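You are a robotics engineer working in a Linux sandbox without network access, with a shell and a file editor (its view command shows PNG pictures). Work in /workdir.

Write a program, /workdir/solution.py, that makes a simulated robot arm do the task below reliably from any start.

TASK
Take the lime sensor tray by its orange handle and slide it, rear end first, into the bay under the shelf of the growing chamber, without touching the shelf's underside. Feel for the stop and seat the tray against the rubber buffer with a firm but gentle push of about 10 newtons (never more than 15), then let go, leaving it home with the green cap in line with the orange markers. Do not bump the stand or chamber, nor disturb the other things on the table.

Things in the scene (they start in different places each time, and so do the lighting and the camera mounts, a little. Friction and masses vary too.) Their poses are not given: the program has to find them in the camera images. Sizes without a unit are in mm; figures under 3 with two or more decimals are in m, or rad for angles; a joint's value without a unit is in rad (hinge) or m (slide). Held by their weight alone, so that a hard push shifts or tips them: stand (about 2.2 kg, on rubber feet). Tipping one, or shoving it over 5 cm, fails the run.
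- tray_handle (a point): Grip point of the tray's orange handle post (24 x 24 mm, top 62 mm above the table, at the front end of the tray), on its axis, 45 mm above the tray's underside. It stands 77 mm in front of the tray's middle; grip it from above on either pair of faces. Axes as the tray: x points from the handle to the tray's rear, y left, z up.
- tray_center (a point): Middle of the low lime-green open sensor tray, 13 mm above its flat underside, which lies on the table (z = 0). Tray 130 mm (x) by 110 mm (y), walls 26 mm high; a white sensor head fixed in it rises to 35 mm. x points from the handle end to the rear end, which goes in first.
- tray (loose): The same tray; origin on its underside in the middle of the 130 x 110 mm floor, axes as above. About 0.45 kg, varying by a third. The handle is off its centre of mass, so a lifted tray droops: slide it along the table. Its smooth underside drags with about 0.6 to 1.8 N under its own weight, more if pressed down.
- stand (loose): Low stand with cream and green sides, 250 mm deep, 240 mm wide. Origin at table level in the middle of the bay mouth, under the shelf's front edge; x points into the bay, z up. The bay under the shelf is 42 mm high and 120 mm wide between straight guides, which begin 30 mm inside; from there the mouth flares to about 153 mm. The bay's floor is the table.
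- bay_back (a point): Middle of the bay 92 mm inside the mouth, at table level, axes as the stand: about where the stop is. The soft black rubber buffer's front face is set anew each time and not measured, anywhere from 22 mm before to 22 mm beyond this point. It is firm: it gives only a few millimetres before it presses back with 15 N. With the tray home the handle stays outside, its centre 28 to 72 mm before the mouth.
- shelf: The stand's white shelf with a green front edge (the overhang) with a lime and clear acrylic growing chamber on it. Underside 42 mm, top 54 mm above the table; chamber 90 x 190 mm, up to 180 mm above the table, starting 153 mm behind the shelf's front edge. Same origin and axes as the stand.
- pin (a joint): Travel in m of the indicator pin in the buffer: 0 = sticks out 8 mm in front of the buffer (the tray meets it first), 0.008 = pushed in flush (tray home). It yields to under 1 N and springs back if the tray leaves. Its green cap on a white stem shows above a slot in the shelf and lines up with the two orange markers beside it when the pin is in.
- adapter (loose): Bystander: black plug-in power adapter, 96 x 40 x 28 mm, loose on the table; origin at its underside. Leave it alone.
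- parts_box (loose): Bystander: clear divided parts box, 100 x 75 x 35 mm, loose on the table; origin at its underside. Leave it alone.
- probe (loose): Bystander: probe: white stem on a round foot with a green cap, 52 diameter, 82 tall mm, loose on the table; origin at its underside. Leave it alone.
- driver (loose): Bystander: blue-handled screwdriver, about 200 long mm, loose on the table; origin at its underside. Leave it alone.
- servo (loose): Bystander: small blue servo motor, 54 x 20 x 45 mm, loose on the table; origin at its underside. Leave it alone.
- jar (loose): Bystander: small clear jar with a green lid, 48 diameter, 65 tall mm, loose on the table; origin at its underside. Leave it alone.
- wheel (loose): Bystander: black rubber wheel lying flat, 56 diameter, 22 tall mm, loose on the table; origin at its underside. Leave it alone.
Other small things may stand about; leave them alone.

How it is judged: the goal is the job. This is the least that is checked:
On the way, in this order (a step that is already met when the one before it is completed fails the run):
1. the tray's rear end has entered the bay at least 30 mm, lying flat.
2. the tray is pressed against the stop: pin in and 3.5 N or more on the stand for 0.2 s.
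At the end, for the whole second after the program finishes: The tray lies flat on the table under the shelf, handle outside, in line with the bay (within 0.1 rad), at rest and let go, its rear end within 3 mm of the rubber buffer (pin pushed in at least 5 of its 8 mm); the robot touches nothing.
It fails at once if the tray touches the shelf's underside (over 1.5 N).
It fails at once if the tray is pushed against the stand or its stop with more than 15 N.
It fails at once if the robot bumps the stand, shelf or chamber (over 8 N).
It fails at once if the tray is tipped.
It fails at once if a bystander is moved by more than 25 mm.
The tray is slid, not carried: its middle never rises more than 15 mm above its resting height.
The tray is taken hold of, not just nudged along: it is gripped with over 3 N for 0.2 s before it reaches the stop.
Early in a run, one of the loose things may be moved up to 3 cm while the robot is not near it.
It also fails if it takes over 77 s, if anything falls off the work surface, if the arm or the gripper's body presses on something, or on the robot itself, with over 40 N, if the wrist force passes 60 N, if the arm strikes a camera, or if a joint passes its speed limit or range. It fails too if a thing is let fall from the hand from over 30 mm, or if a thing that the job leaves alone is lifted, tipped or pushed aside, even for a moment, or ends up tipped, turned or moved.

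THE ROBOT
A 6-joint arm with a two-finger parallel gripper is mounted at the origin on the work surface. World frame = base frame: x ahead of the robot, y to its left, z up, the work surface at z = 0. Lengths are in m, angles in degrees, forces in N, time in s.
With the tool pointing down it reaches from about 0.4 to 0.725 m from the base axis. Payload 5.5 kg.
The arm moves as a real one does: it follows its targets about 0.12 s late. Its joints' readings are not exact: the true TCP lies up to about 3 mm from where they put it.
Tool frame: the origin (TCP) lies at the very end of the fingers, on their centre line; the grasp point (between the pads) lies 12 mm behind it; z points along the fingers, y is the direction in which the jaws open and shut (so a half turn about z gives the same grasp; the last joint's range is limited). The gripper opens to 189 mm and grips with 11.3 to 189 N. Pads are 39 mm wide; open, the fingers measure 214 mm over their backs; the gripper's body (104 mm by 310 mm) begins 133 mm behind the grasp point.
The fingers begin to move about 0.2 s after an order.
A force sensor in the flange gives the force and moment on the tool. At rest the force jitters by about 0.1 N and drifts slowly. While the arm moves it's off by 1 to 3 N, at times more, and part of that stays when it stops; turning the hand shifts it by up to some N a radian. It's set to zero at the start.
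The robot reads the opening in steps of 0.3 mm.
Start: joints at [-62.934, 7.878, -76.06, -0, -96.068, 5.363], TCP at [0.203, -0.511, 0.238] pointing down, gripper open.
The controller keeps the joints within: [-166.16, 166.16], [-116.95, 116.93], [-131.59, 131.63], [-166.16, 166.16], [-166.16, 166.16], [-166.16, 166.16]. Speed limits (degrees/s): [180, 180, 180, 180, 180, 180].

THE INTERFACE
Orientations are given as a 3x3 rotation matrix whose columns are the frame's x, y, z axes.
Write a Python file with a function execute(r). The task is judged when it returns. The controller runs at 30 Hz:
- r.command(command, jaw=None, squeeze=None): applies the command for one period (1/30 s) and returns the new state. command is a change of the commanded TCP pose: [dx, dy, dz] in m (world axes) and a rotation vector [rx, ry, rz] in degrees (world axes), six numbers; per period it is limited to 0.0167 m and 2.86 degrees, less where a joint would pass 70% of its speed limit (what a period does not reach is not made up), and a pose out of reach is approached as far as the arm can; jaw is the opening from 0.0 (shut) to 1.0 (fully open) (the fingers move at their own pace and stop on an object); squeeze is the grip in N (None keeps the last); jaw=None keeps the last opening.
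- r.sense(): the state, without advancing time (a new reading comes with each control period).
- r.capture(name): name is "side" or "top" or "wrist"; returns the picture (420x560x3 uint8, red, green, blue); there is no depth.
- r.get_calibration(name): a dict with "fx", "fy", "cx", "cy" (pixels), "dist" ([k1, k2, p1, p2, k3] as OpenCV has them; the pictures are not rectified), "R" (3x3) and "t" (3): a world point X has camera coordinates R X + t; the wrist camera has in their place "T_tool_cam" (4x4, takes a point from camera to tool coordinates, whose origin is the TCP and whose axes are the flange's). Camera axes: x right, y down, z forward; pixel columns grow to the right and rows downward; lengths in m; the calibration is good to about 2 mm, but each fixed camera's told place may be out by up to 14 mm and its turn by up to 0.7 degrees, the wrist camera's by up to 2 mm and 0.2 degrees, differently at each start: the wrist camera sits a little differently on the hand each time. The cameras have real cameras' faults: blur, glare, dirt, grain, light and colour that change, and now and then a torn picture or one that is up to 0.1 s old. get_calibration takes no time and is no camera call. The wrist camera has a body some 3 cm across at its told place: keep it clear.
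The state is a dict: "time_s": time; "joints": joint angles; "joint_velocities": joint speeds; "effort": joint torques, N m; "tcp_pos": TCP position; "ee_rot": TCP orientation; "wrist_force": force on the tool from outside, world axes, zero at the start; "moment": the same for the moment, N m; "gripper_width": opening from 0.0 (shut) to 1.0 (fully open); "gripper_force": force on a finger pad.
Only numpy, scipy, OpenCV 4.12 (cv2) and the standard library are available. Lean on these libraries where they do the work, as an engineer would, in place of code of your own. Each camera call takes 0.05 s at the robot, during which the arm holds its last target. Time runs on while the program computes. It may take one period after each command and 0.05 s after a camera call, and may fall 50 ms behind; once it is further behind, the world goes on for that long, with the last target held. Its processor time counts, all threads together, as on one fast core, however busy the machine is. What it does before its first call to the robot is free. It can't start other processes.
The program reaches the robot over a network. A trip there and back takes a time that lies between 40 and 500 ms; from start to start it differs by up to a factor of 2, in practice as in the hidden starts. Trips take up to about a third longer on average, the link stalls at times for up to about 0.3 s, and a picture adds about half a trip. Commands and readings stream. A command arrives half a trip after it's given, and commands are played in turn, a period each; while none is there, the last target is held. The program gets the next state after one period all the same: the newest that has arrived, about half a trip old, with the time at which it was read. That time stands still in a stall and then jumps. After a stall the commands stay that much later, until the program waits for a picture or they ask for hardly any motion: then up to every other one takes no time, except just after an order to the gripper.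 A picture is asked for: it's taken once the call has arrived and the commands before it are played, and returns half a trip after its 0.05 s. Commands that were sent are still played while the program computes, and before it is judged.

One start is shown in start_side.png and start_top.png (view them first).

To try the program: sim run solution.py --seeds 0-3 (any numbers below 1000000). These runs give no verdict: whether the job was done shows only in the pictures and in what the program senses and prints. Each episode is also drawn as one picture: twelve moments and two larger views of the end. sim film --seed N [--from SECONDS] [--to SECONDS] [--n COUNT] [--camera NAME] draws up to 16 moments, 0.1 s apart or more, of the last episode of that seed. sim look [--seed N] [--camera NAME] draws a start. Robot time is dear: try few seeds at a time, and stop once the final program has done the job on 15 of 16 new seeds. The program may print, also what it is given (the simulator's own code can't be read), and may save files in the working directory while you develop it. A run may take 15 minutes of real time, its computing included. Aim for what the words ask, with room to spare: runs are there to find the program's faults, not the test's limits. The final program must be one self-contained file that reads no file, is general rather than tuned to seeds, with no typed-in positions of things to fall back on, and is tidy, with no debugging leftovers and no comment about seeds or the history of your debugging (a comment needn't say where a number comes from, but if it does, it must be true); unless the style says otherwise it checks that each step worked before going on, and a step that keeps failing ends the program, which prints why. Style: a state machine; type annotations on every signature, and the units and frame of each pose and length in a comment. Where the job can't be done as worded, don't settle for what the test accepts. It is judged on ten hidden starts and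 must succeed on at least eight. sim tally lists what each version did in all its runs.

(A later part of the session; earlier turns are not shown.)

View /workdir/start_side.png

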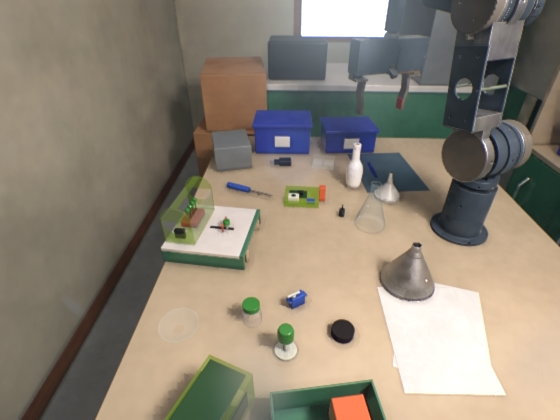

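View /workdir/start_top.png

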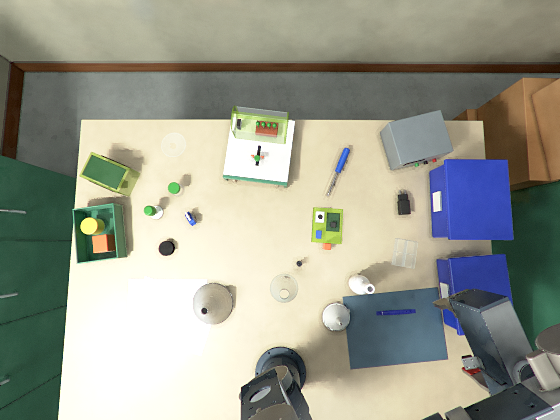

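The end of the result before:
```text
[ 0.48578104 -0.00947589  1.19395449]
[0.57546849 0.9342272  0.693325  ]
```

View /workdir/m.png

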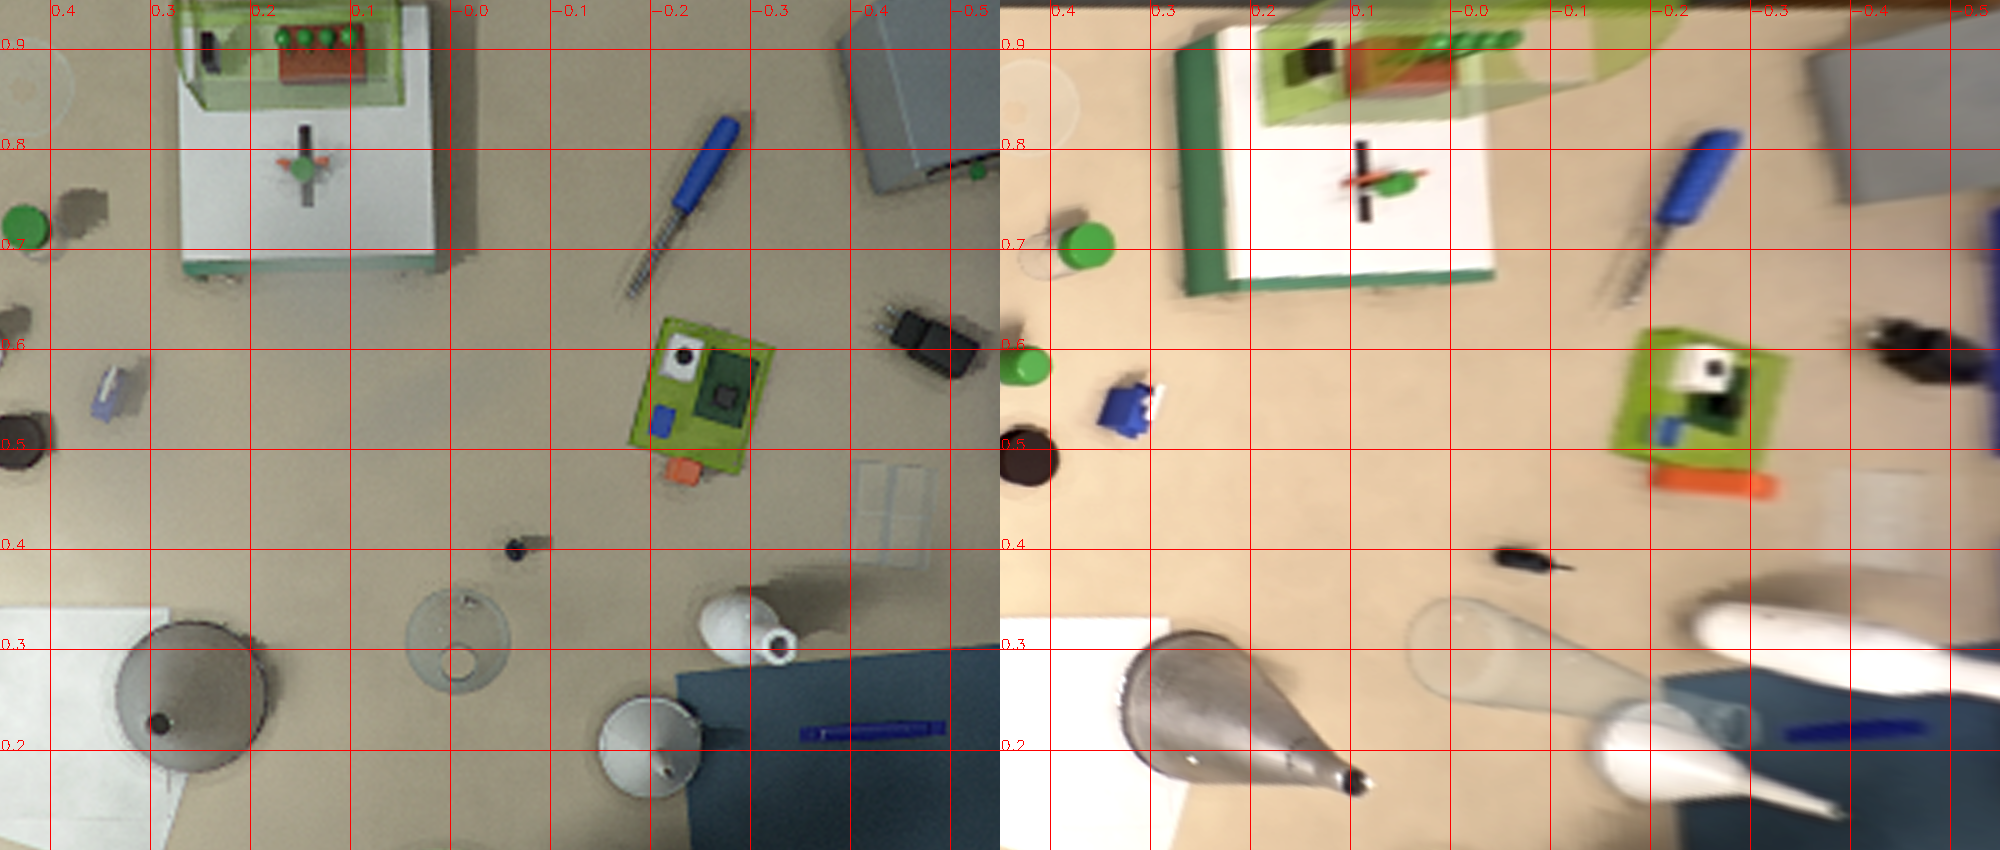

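```bash
cd /workdir; for s in $(seq 6 29); do sim look --seed $s --camera top >/dev/null; done; python3 -c "
import cv2,numpy as np
I=[cv2.resize(cv2.imread(f'pics/look_{i}.png')[100:330,170:430],None,fx=1.3,fy=1.3,interpolation=cv2.INTER_CUBIC) for i in range(9,33)]
cv2.imwrite('m.png',np.vstack([np.hstack(I[k:k+6]) for k in range(0,24,6)]))"
```

View /workdir/m.png

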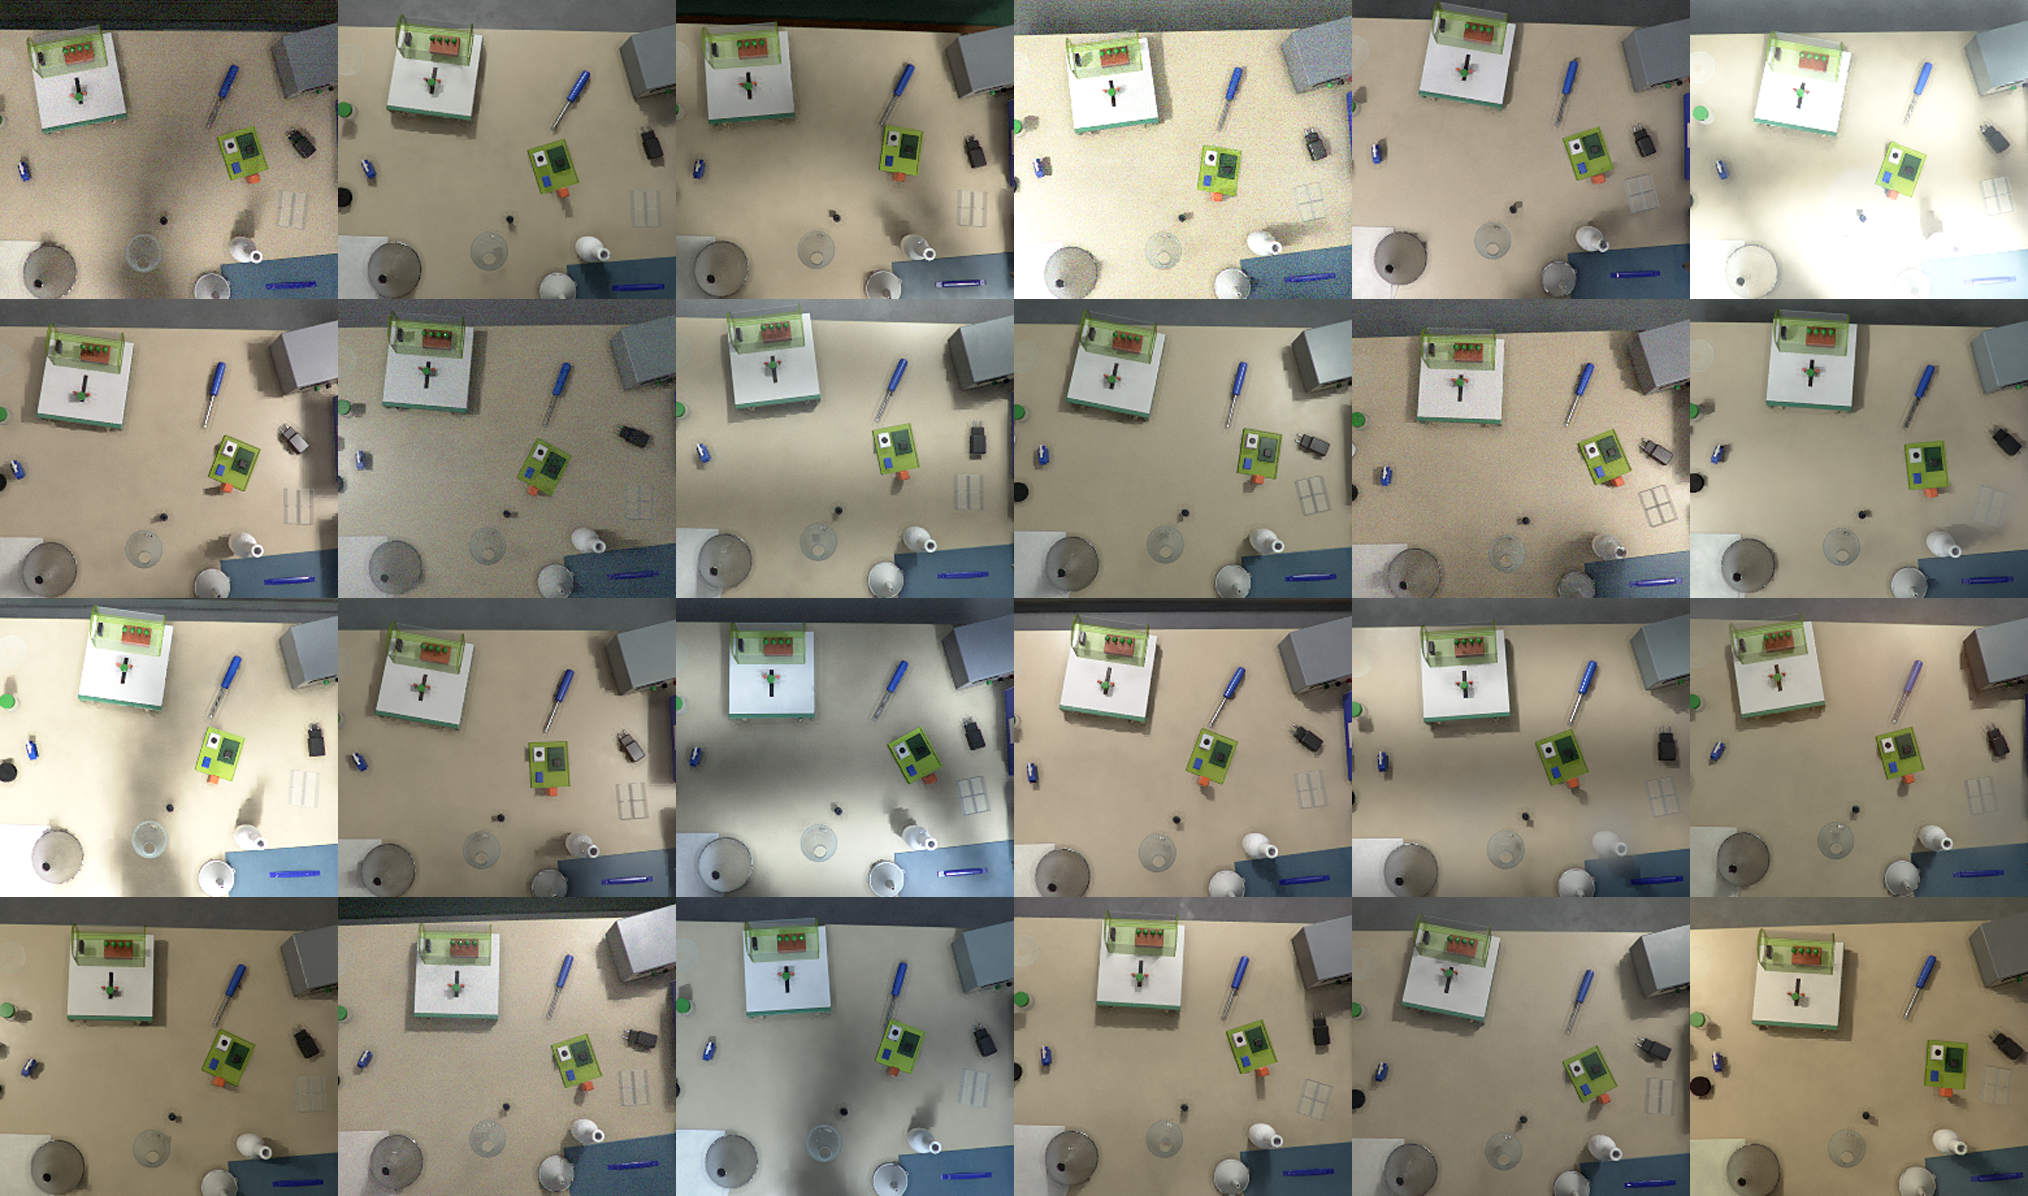

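```bash
cd /workdir; cat > dev/p1.py <<'E'
import numpy as np, pickle, time, os
from scipy.spatial.transform import Rotation as Ro
def down(yaw):
    c,s=np.cos(yaw),np.sin(yaw); return np.array([[c,s,0],[s,-c,0],[0,0,-1.]])
def execute(r):
    s=r.sense(); P=s['tcp_pos'].copy(); R=s['ee_rot'].copy(); log=[]; shots=[]
    cal={n:r.get_calibration(n) for n in ['top','side','wrist']}
    def shot(n):
        im=r.capture(n); shots.append((n,im,r.sense()))
    def move(p,Rt,T,jaw=None):
        nonlocal P,R
        n=int(T*30); dp=np.array(p)-P; dr=Ro.from_matrix(Rt@R.T).as_rotvec(degrees=True)
        u=np.linspace(0,1,n+1); u=u**3*(10-15*u+6*u*u)
        for k,d in enumerate(np.diff(u)):
            log.append((P+dp*u[k+1],r.command(np.r_[dp*d,dr*d],jaw=jaw)))
        P=np.array(p);R=Rt
        for k in range(40):
            s=r.command(np.zeros(6)); log.append((P,s))
            if k>3 and np.abs(s['joint_velocities']).max()<.3 and np.linalg.norm(s['tcp_pos']-P)<.002: break
    shot('top');shot('side')
    move([.52,-.22,.27],down(0),2.2); shot('wrist')
    move([.50,-.22,.14],down(0),1); shot('wrist')
    move([.55,-.03,.22],down(0),1.2); shot('wrist')
    move([.66,.12,.2],down(0),1.3); shot('wrist')
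    move([.65,.12,.13],down(0),.8); shot('wrist');shot('top');shot('side')
    k=len(os.listdir('data'))
    pickle.dump((cal,shots,log),open(f'data/s_{int(cal["top"]["t"][0]*1e6)%100000}.pkl','wb'))
    print(int(cal["top"]["t"][0]*1e6)%100000, s['time_s'])
E
sim run dev/p1.py --seeds 8-11; sim run dev/p1.py --seeds 26
```

```text
seed 8: ran (10.72 s)
  peaks (forces smoothed over 0.04 s; joint_speed as a share of its limit): {'wrist_N': 3.15, 'joint_speed': 0.22}
  printed:
    61881 0.0
seed 9: ran (10.67 s)
  peaks (forces smoothed over 0.04 s; joint_speed as a share of its limit): {'wrist_N': 3.18, 'joint_speed': 0.22}
  printed:
    17060 0.0
seed 10: ran (10.99 s)
  peaks (forces smoothed over 0.04 s; joint_speed as a share of its limit): {'wrist_N': 5.31, 'joint_speed': 0.22}
  printed:
    72501 0.0
seed 11: ran (10.71 s)
  peaks (forces smoothed over 0.04 s; joint_speed as a share of its limit): {'wrist_N': 3.13, 'joint_speed': 0.22}
  printed:
    12268 0.0
seed 8 drawn, picture: /workdir/pics/film_5_8.png
seed 9 drawn, picture: /workdir/pics/film_5_9.png
seed 10 drawn, picture: /workdir/pics/film_5_10.png
seed 11 drawn, picture: /workdir/pics/film_5_11.png
4 run
seed 26: ran (10.52 s)
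  peaks (forces smoothed over 0.04 s; joint_speed as a share of its limit): {'wrist_N': 3.15, 'joint_speed': 0.22}
  printed:
    780 0.0
seed 26 drawn, picture: /workdir/pics/film_6_26.png
1 run
```

```bash
cd /workdir; cat > dev/v.py <<'E'
import pickle,cv2,numpy as np,glob
np.set_printoptions(precision=4,suppress=True,linewidth=200)
rows=[]
for f in sorted(glob.glob('data/s_*')):
    cal,shots,log=pickle.load(open(f,'rb'))
    w=[s for s in shots if s[0]=='wrist']
    rows.append(np.hstack([w[i][1][...,::-1] for i in (0,1,3,4)]))
    print(f)
    for s in w: print(s[2]['time_s'],s[2]['tcp_pos'],s[2]['wrist_force'],s[2]['joints'])
cv2.imwrite('m.png',np.vstack(rows[:3]));cv2.imwrite('m2.png',np.vstack(rows[3:]))
for p,s in log[60:130:2]: print(round(s['time_s'],3),p,s['tcp_pos'],s['wrist_force'])
E
python3 dev/v.py
```

View /workdir/m.png

View /workdir/m2.png

```text
data/s_12268.pkl
2.825 [ 0.5199 -0.2204  0.2704] [2.098  0.5765 0.3139] [ -17.7542   10.8968  -68.9652    0.0059 -100.097   -17.7352]
4.4333 [ 0.5001 -0.2202  0.1405] [2.5929 0.8663 0.6138] [-18.3806   7.1482 -88.1132   0.006  -84.6911 -18.3809]
6.1667 [ 0.5499 -0.0303  0.2203] [2.4605 0.1122 0.6245] [  2.1969   7.6953 -78.3518   0.0061 -93.9148   2.2133]
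7.8333 [0.66   0.1201 0.2006] [2.3717 0.3203 0.366 ] [ 14.7     27.4841 -56.3767   0.0078 -96.0766  14.6956]
9.1333 [0.6501 0.12   0.1305] [1.9554 0.2324 0.4915] [ 14.9112  25.4064 -67.1946   0.0067 -87.3483  14.9145]
data/s_17060.pkl
2.8167 [ 0.5198 -0.2203  0.2704] [-1.6818  3.3417 -0.5686] [ -17.7533   10.8906  -68.9754    0.0063 -100.0962  -17.7338]
4.3833 [ 0.5001 -0.2202  0.1406] [-1.2154  4.166  -0.3462] [-18.3784   7.1468 -88.1145   0.0054 -84.6896 -18.3798]
6.1167 [ 0.5499 -0.0302  0.2203] [-1.4976  2.886  -1.0595] [  2.1999   7.6914 -78.3581   0.0065 -93.9132   2.2164]
7.7833 [0.66   0.1201 0.2006] [-1.3498  3.0905 -0.2659] [ 14.7022  27.4808 -56.3843   0.006  -96.0742  14.6976]
9.0917 [0.65   0.12   0.1305] [-0.9007  3.1854 -0.5547] [ 14.9133  25.4033 -67.2019   0.0062 -87.346   14.9175]
data/s_61881.pkl
2.9417 [ 0.52   -0.2203  0.2704] [ 6.543  -0.3463 -0.0436] [ -17.742    10.9     -68.9598    0.0064 -100.0971  -17.734 ]
4.475 [ 0.5001 -0.2202  0.1406] [6.7941 0.8244 0.0073] [-18.3758   7.1483 -88.1055   0.0059 -84.6941 -18.3805]
6.2083 [ 0.5499 -0.0303  0.2203] [ 6.6648 -0.7059  0.2937] [  2.1983   7.6927 -78.3534   0.0052 -93.9154   2.2146]
7.8583 [0.66   0.1201 0.2006] [6.4418 0.7479 0.4245] [ 14.7029  27.4825 -56.3796   0.0071 -96.076   14.6962]
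9.15 [0.6501 0.12   0.1306] [7.3049 1.1069 0.2142] [ 14.9118  25.4023 -67.1969   0.0065 -87.3482  14.914 ]
data/s_72501.pkl
2.925 [ 0.5198 -0.2203  0.2704] [ 0.7262 -2.8501 -0.0135] [ -17.7533   10.8922  -68.9711    0.0049 -100.0987  -17.7325]
4.475 [ 0.5001 -0.2202  0.1406] [ 0.9931 -2.2826  0.0333] [-18.3763   7.1469 -88.1077   0.0071 -84.6927 -18.3784]
6.3667 [ 0.5499 -0.0303  0.2204] [ 0.4627 -2.3248 -0.3224] [  2.1949   7.6884 -78.3446   0.0055 -93.9202   2.2189]
8.0917 [0.66   0.1201 0.2006] [ 0.2308 -2.4224 -0.0518] [ 14.6999  27.4813 -56.3791   0.0064 -96.0766  14.6969]
9.4083 [0.6501 0.12   0.1306] [ 0.9946 -3.3212 -0.0641] [ 14.9126  25.4032 -67.198    0.0067 -87.3476  14.9171]
data/s_780.pkl
2.7833 [ 0.5199 -0.2203  0.2704] [-0.7224  0.6348 -0.149 ] [ -17.7533   10.8941  -68.9686    0.0061 -100.0969  -17.7337]
4.3083 [ 0.5001 -0.2202  0.1406] [ 0.2008  1.2558 -0.3711] [-18.3757   7.1534 -88.1028   0.0049 -84.694  -18.3799]
6.0417 [ 0.5499 -0.0303  0.2203] [-0.2209  0.7865 -0.2532] [  2.198    7.6948 -78.3517   0.0061 -93.9153   2.2147]
7.7083 [0.66   0.1201 0.2006] [-0.091   0.726   0.3716] [ 14.7008  27.4853 -56.3766   0.0057 -96.0761  14.6958]
8.9667 [0.6501 0.12   0.1306] [-0.4788  0.7962 -0.482 ] [ 14.9115  25.4099 -67.1885   0.0069 -87.3505  14.9154]
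2.258 [ 0.5188 -0.2211  0.2699] [ 0.5089 -0.2282  0.2686] [ 0.2592  0.7635 -0.3922]
2.325 [ 0.5197 -0.2203  0.27  ] [ 0.5135 -0.2246  0.2693] [1.8625 1.2692 0.6582]
2.392 [ 0.52 -0.22  0.27] [ 0.5166 -0.2223  0.2697] [0.7043 1.7598 0.0506]
2.467 [ 0.52 -0.22  0.27] [ 0.5186 -0.2209  0.2701] [ 1.1967  1.1336 -0.2269]
2.533 [ 0.52 -0.22  0.27] [ 0.5194 -0.2204  0.2702] [ 0.0388  0.7478 -0.6541]
2.592 [ 0.52 -0.22  0.27] [ 0.5196 -0.2203  0.2703] [-0.2336  0.8326 -0.799 ]
2.658 [ 0.52 -0.22  0.27] [ 0.5198 -0.2203  0.2704] [-0.3507  0.5047 -0.0847]
2.85 [ 0.5199 -0.22    0.2697] [ 0.5199 -0.2204  0.2704] [-0.447   0.488  -0.3245]
2.917 [ 0.5196 -0.22    0.2675] [ 0.5199 -0.2204  0.2704] [-0.8137  0.5862 -0.1094]
2.983 [ 0.5188 -0.22    0.2625] [ 0.5199 -0.2204  0.2704] [-0.5766  0.4518 -0.1818]
3.05 [ 0.5176 -0.22    0.2542] [ 0.5199 -0.2204  0.2704] [-1.6441  1.2032  2.7494]
3.117 [ 0.5158 -0.22    0.2427] [ 0.5203 -0.2205  0.2671] [1.0792 0.2945 2.4572]
3.183 [ 0.5137 -0.22    0.2287] [ 0.5198 -0.2203  0.26  ] [ 0.4126  1.4018 -0.8271]
3.25 [ 0.5112 -0.22    0.2131] [ 0.5184 -0.2199  0.2502] [-0.3001  1.6047  2.1076]
3.317 [ 0.5088 -0.22    0.1969] [ 0.5168 -0.2194  0.2378] [0.723  1.1359 1.7408]
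3.383 [ 0.5063 -0.22    0.1813] [ 0.5149 -0.2188  0.2234] [0.7913 2.4098 0.7291]
3.45 [ 0.5042 -0.22    0.1673] [ 0.5127 -0.2185  0.2078] [ 0.771  -0.4568 -0.7698]
3.517 [ 0.5024 -0.22    0.1558] [ 0.5103 -0.2184  0.1921] [ 0.8412  1.6971 -2.0795]
3.583 [ 0.5012 -0.22    0.1475] [ 0.508  -0.2183  0.1773] [-0.2503  0.7363 -2.755 ]
3.658 [ 0.5004 -0.22    0.1425] [ 0.5057 -0.2183  0.1631] [-1.7412  1.5902 -2.2022]
3.717 [ 0.5001 -0.22    0.1403] [ 0.5043 -0.2182  0.1544] [-0.046   1.0464 -4.021 ]
3.792 [ 0.5  -0.22  0.14] [ 0.5028 -0.2184  0.1466] [ 0.1211  1.5987 -2.5857]
3.85 [ 0.5  -0.22  0.14] [ 0.5019 -0.2187  0.1432] [-0.8596  0.8055 -2.0508]
3.925 [ 0.5  -0.22  0.14] [ 0.5012 -0.2191  0.1414] [-0.8665  0.9893 -0.703 ]
3.983 [ 0.5  -0.22  0.14] [ 0.5009 -0.2194  0.141 ] [-0.4196  1.1624 -0.5827]
4.05 [ 0.5  -0.22  0.14] [ 0.5007 -0.2197  0.1409] [ 0.0167  1.5509 -0.4546]
4.117 [ 0.5  -0.22  0.14] [ 0.5005 -0.2199  0.1408] [-0.401   1.2345 -0.7917]
4.183 [ 0.5  -0.22  0.14] [ 0.5003 -0.2201  0.1407] [-0.1494  1.4572 -0.4323]
4.375 [ 0.5001 -0.2197  0.1401] [ 0.5001 -0.2202  0.1406] [-0.0759  1.242  -0.0157]
4.442 [ 0.5006 -0.2178  0.1409] [ 0.5    -0.2203  0.1405] [ 0.0552  1.1079 -0.4474]
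4.508 [ 0.5018 -0.2133  0.1428] [ 0.5001 -0.2203  0.1406] [ 0.4454  1.1671 -0.5989]
4.575 [ 0.5038 -0.2055  0.1461] [ 0.5003 -0.2199  0.141 ] [-0.1725 -0.6364 -0.3276]
4.65 [ 0.5067 -0.1944  0.1508] [ 0.5018 -0.2169  0.142 ] [ 0.1627 -1.1534 -0.36  ]
4.708 [ 0.5105 -0.1801  0.1568] [ 0.5025 -0.2111  0.1434] [-2.4009 -1.3914 -0.3205]
4.775 [ 0.5149 -0.1633  0.1639] [ 0.5028 -0.2009  0.1457] [-3.2076 -1.3354 -4.4162]
```

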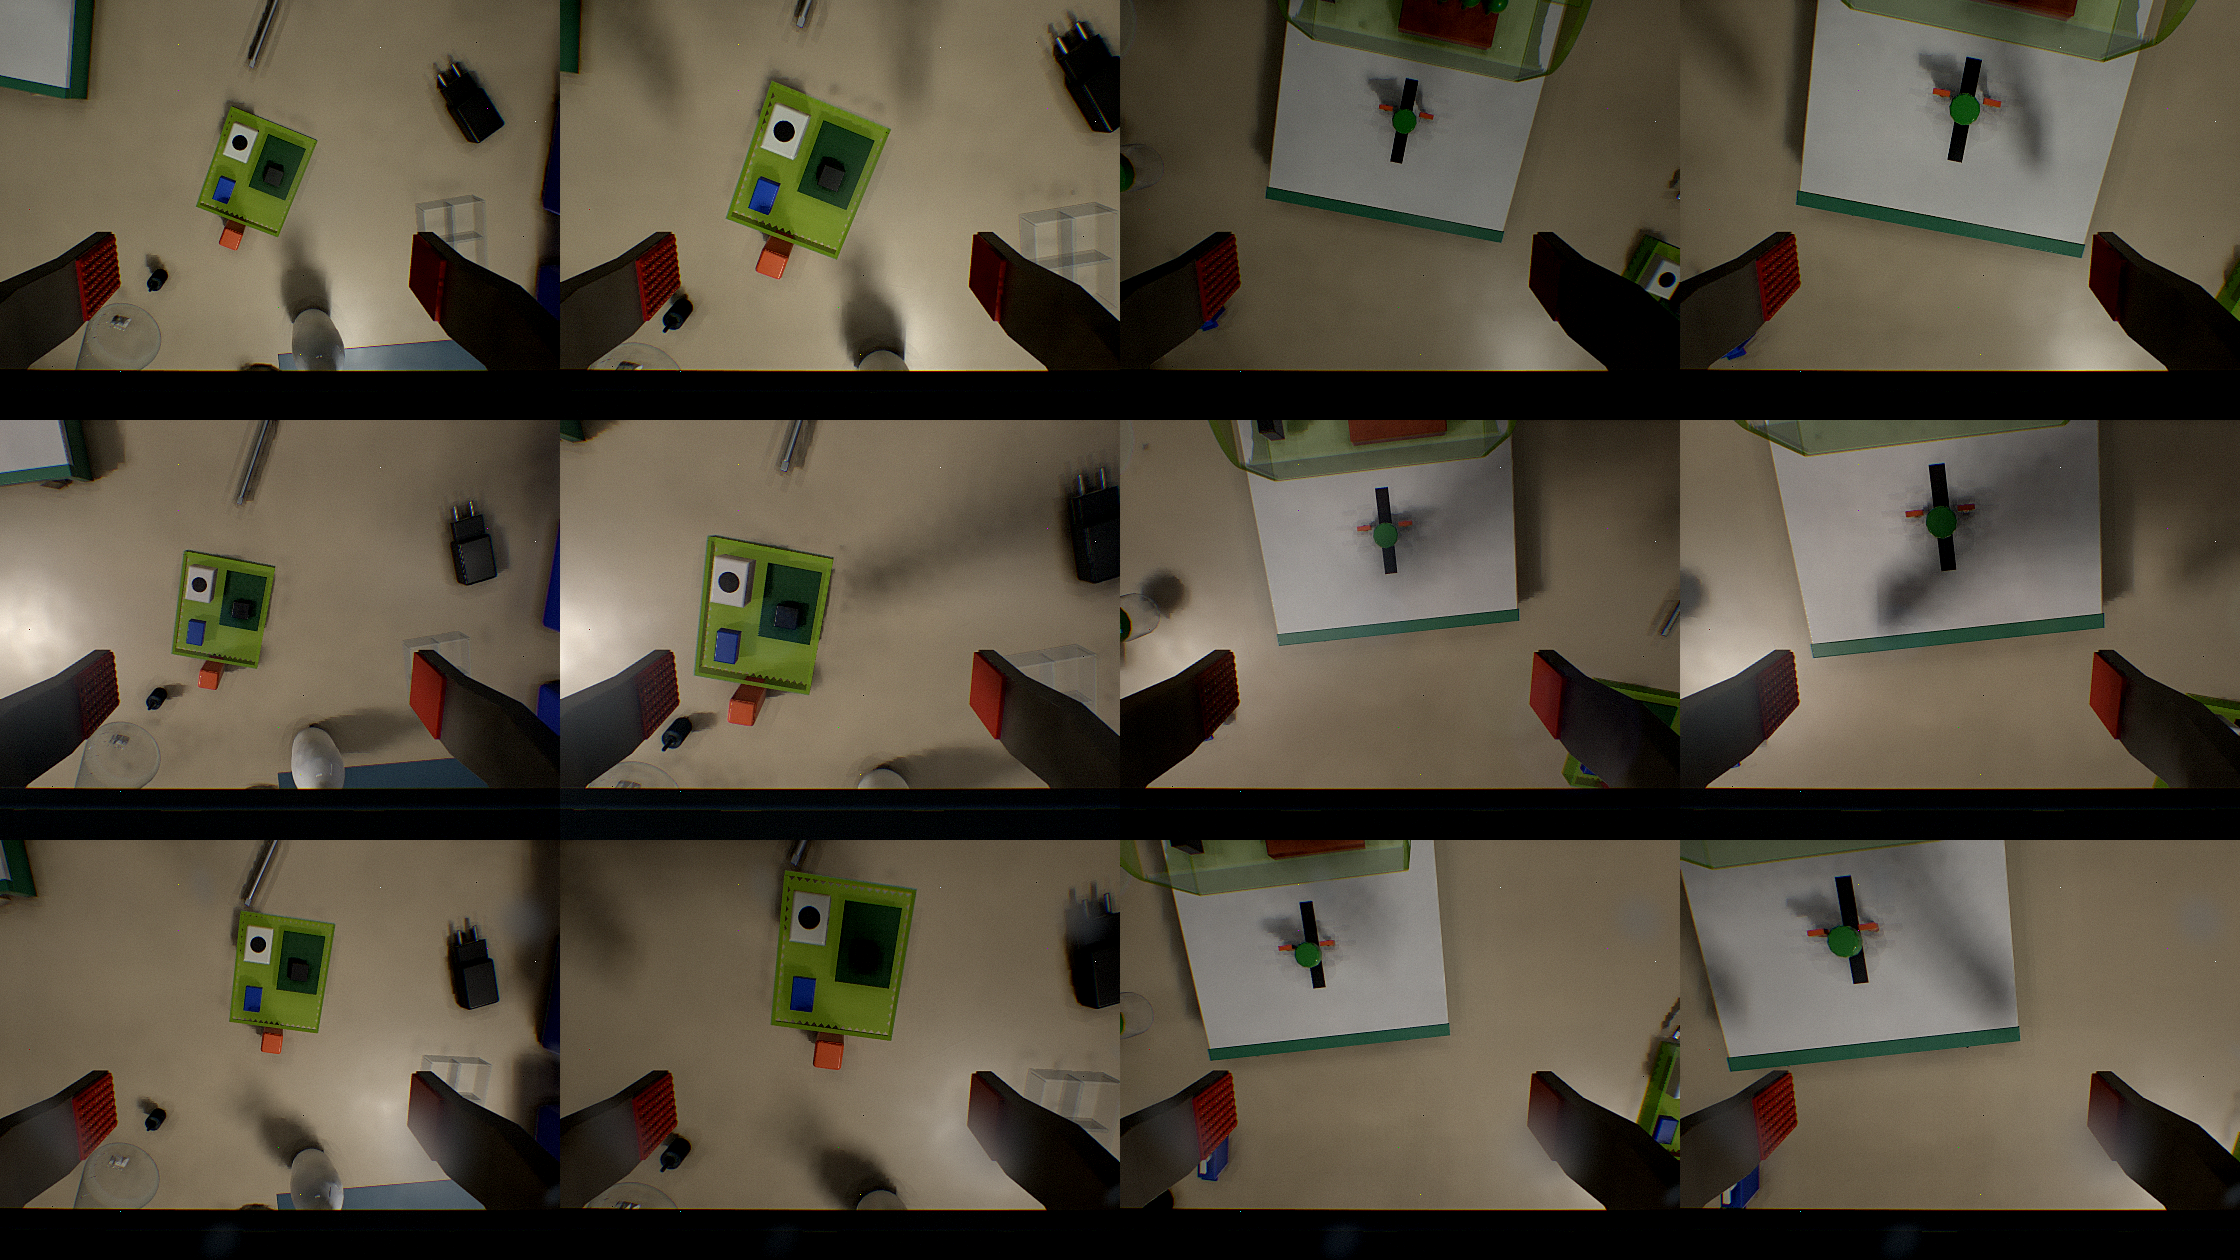

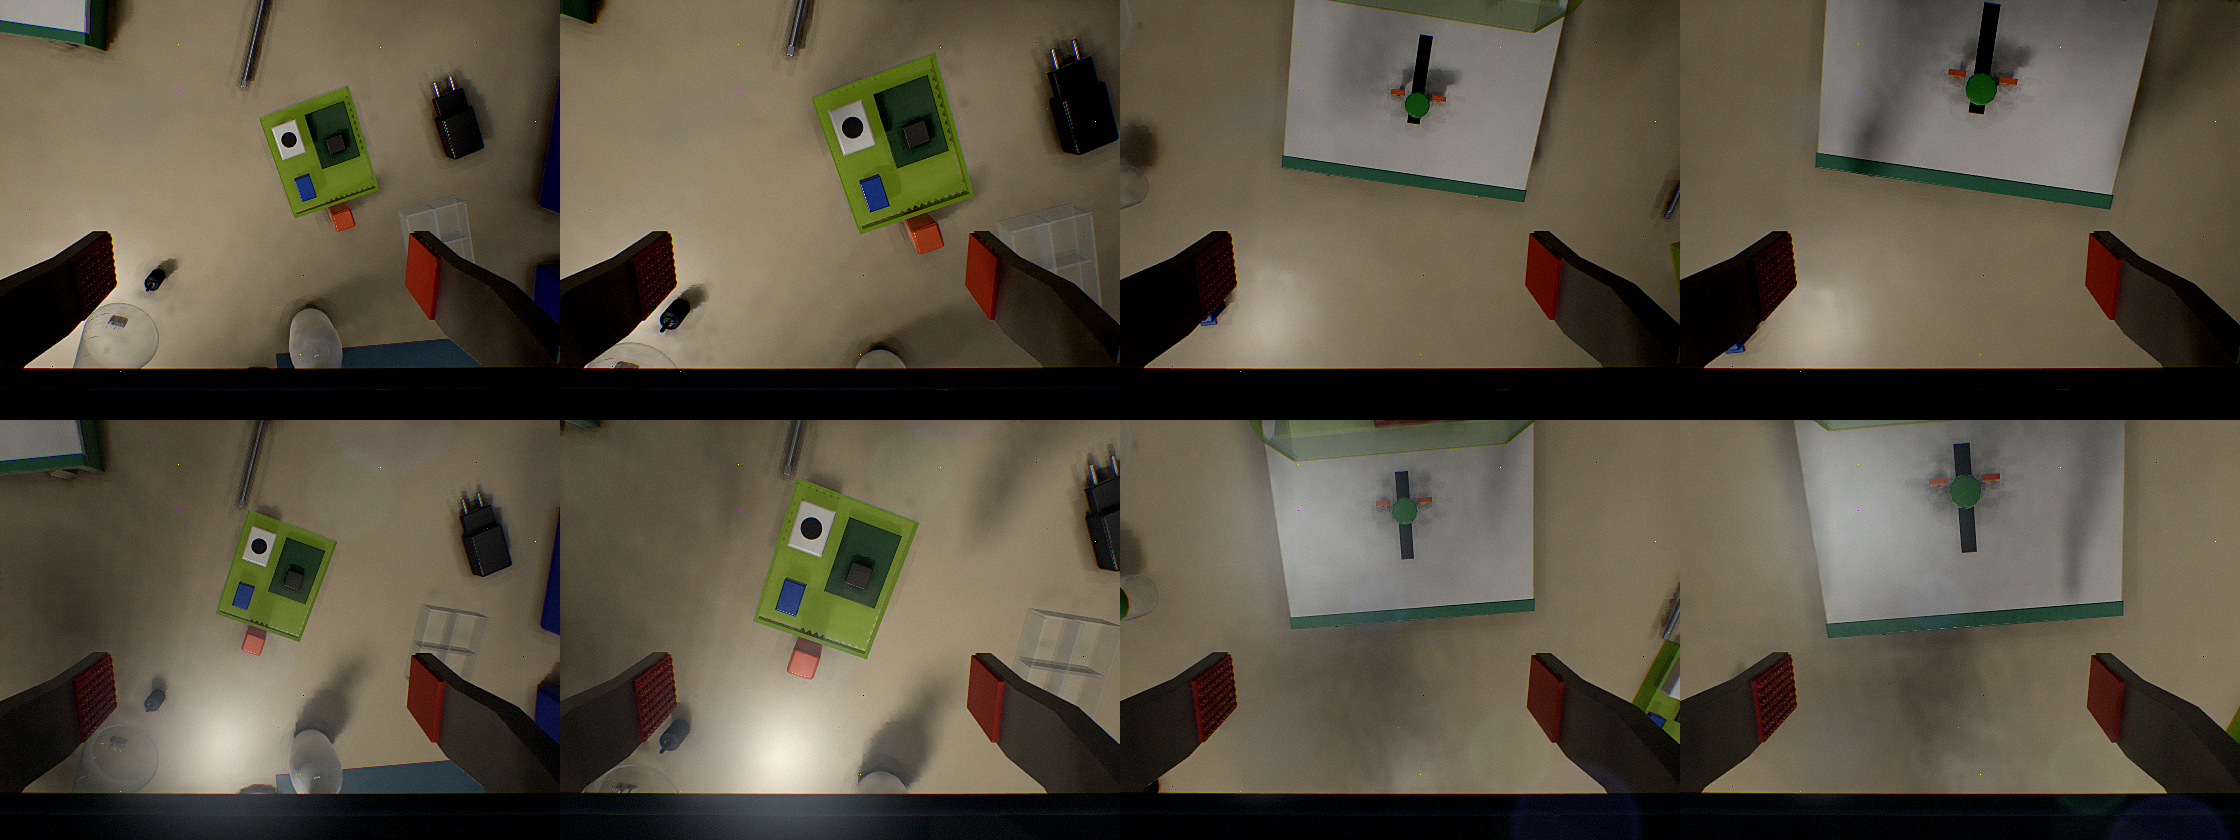

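```bash
cd /workdir; cat > dev/v2.py <<'E'
import pickle,cv2,numpy as np,glob
def ortho(c,s,im,cx,cy,z,h=.15,res=.0005):
    T=np.eye(4);T[:3,:3]=s['ee_rot'];T[:3,3]=s['tcp_pos'];T=np.linalg.inv(T@c['T_tool_cam'])
    K=np.array([[c['fx'],0,c['cx']],[0,c['fy'],c['cy']],[0,0,1]])
    a=np.arange(h,-h,-res)[:600];X,Y=np.meshgrid(cx+a,cy+a,indexing='ij')
    P=np.stack([X,Y,0*X+z],-1).reshape(-1,3)
    uv=cv2.projectPoints(P,cv2.Rodrigues(T[:3,:3])[0],T[:3,3],K,c['dist'])[0].reshape(*X.shape,2).astype('f4')
    o=cv2.remap(im,uv,None,cv2.INTER_CUBIC)[...,::-1]
    return (255*(o/255.)**.7).astype('u1')
rows=[]
for f in sorted(glob.glob('data/s_*'))[::2]:
    cal,shots,log=pickle.load(open(f,'rb'))
    w=[s for s in shots if s[0]=='wrist'];c=cal['wrist']
    rows.append(np.hstack([ortho(c,w[1][2],w[1][1],.54,-.22,.026,.12,.0004),ortho(c,w[3][2],w[3][1],.74,.12,.054),ortho(c,w[4][2],w[4][1],.74,.12,.054)]))
cv2.imwrite('m.png',np.vstack(rows))
E
python3 dev/v2.py
```

View /workdir/m.png

View /workdir/pics/film_5_8.png

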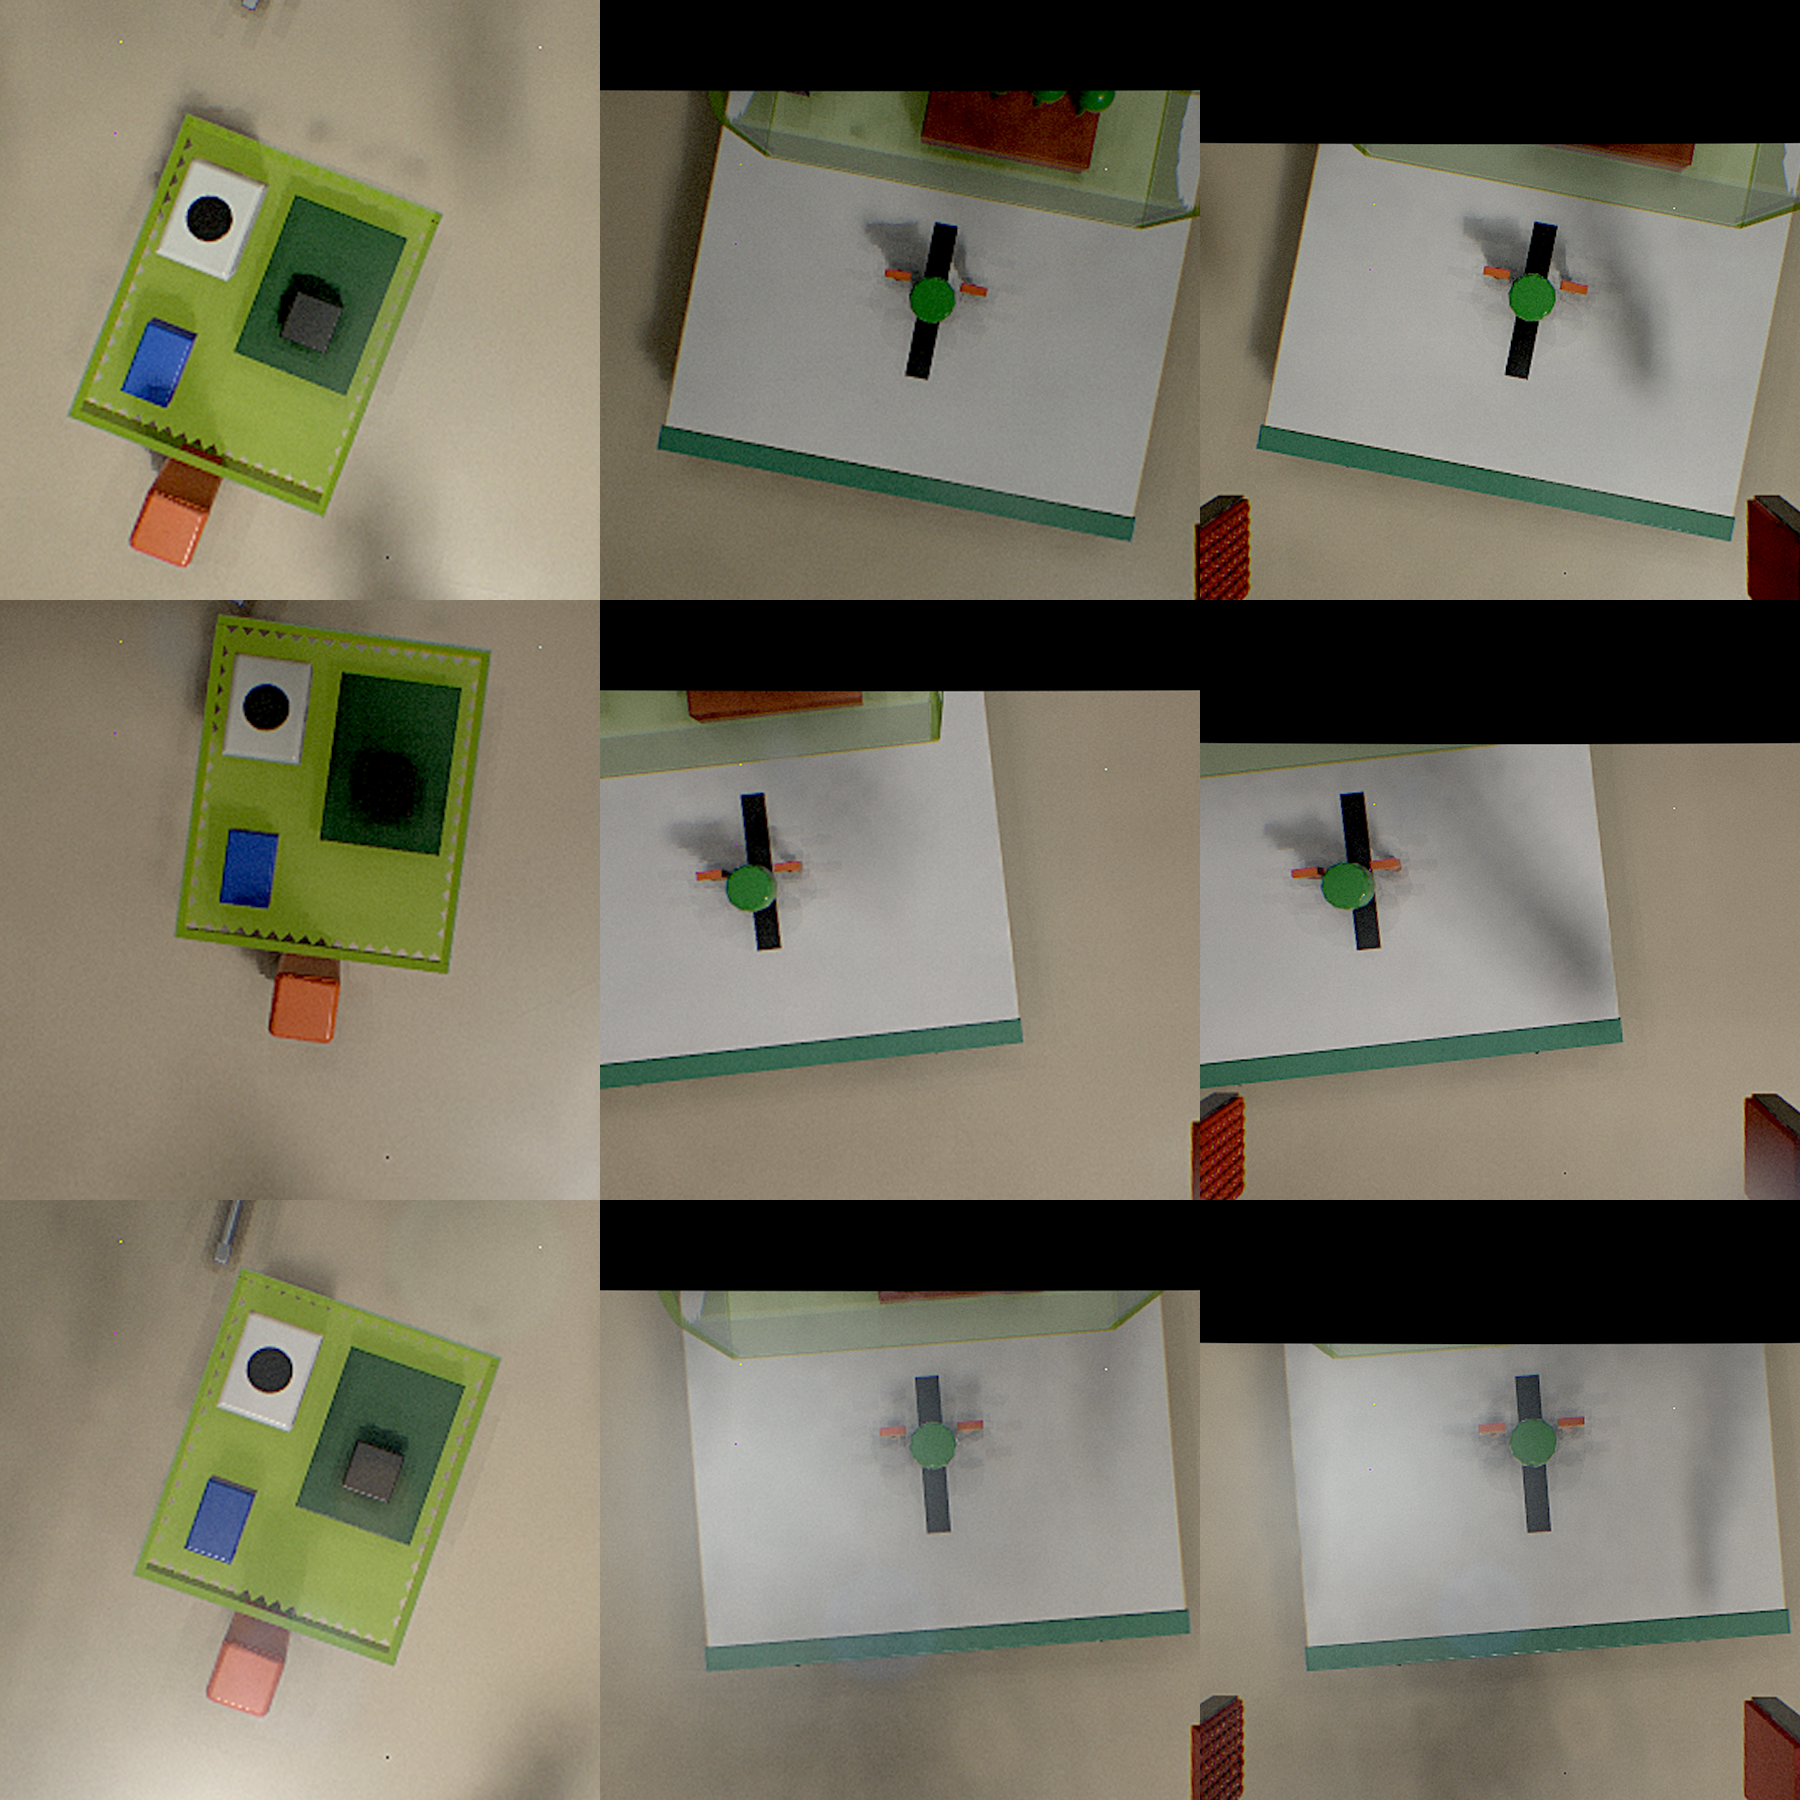

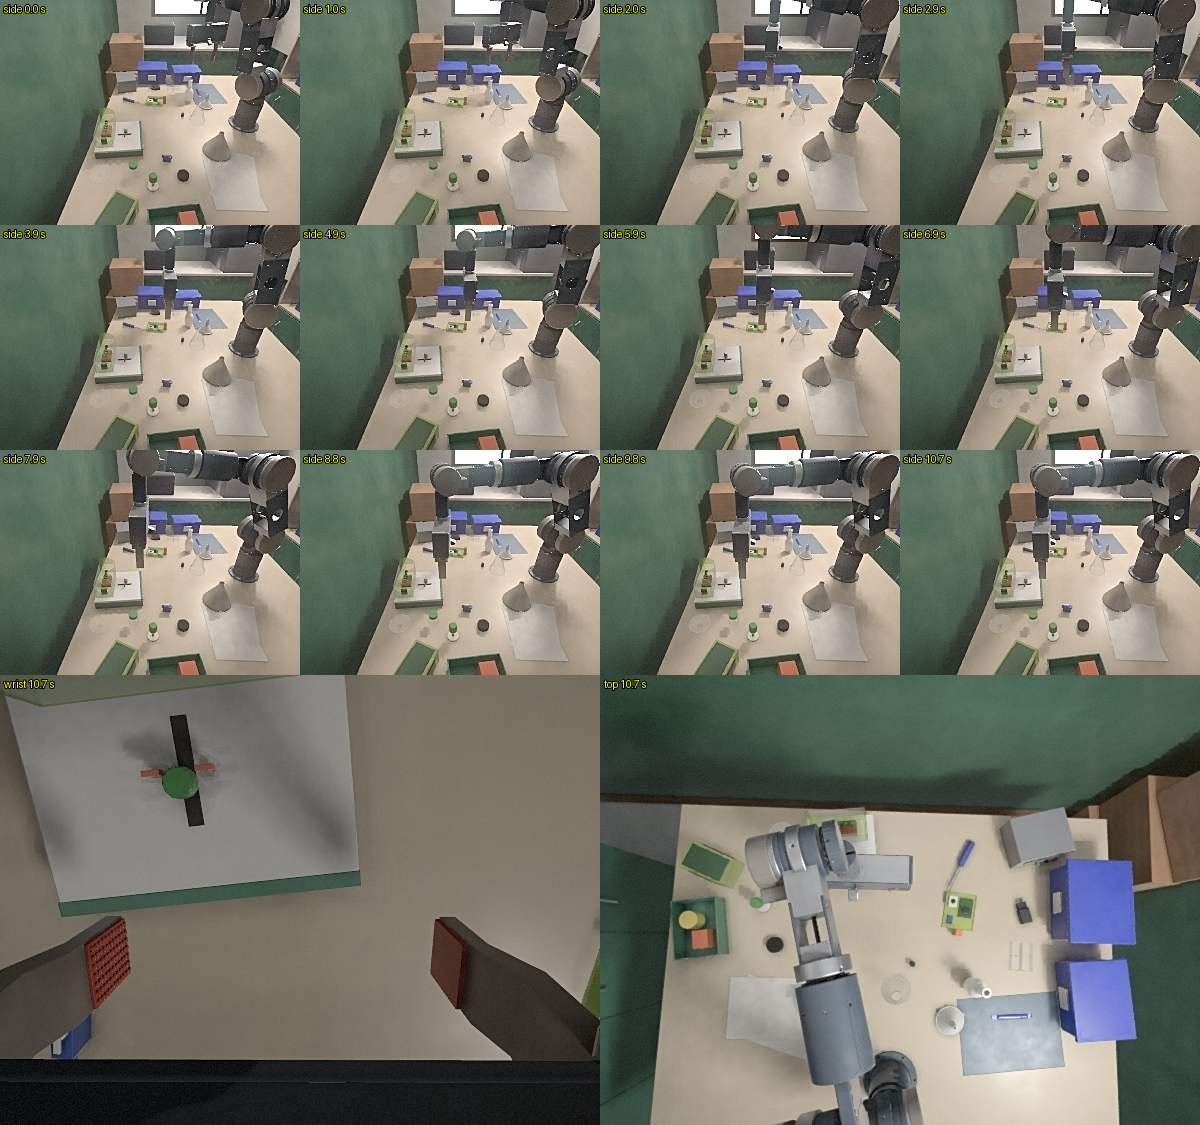

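```bash
cd /workdir; cat > dev/v3.py <<'E'
import pickle,cv2,numpy as np,glob
rows=[]
for f in sorted(glob.glob('data/s_*')):
    cal,shots,log=pickle.load(open(f,'rb'))
    c=cal['side'];im=shots[1][1]
    K=np.array([[c['fx'],0,c['cx']],[0,c['fy'],c['cy']],[0,0,1]])
    o=[]
    for y in (-.28,0.0):
        X,Z=np.meshgrid(np.arange(.45,.2,-.001)[:250],np.arange(.25,-.05,-.001)[:300])
        P=np.stack([X,0*X+y,Z],-1).reshape(-1,3)
        uv=cv2.projectPoints(P,cv2.Rodrigues(c['R'])[0],c['t'],K,c['dist'])[0].reshape(*X.shape,2).astype('f4')
        a=cv2.remap(im,uv,None,cv2.INTER_CUBIC)[...,::-1].copy()
        for z in (0,.1,.178): cv2.line(a,(0,int(250-z*1000)),(250,int(250-z*1000)),(0,0,255))
        o.append(a)
    c=cal['top'];im=shots[0][1]
    K=np.array([[c['fx'],0,c['cx']],[0,c['fy'],c['cy']],[0,0,1]])
    Y,X=np.meshgrid(np.arange(-.15,-.45,-.001)[:250],np.arange(.5,.15,-.001)[:300])
    P=np.stack([X,Y,0*X+.16],-1).reshape(-1,3)
    uv=cv2.projectPoints(P,cv2.Rodrigues(c['R'])[0],c['t'],K,c['dist'])[0].reshape(*X.shape,2).astype('f4')
    o.append(cv2.remap(im,uv,None,cv2.INTER_CUBIC)[...,::-1])
    rows.append(np.vstack(o))
cv2.imwrite('m.png',np.hstack(rows))
E
python3 dev/v3.py
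```

View /workdir/m.png

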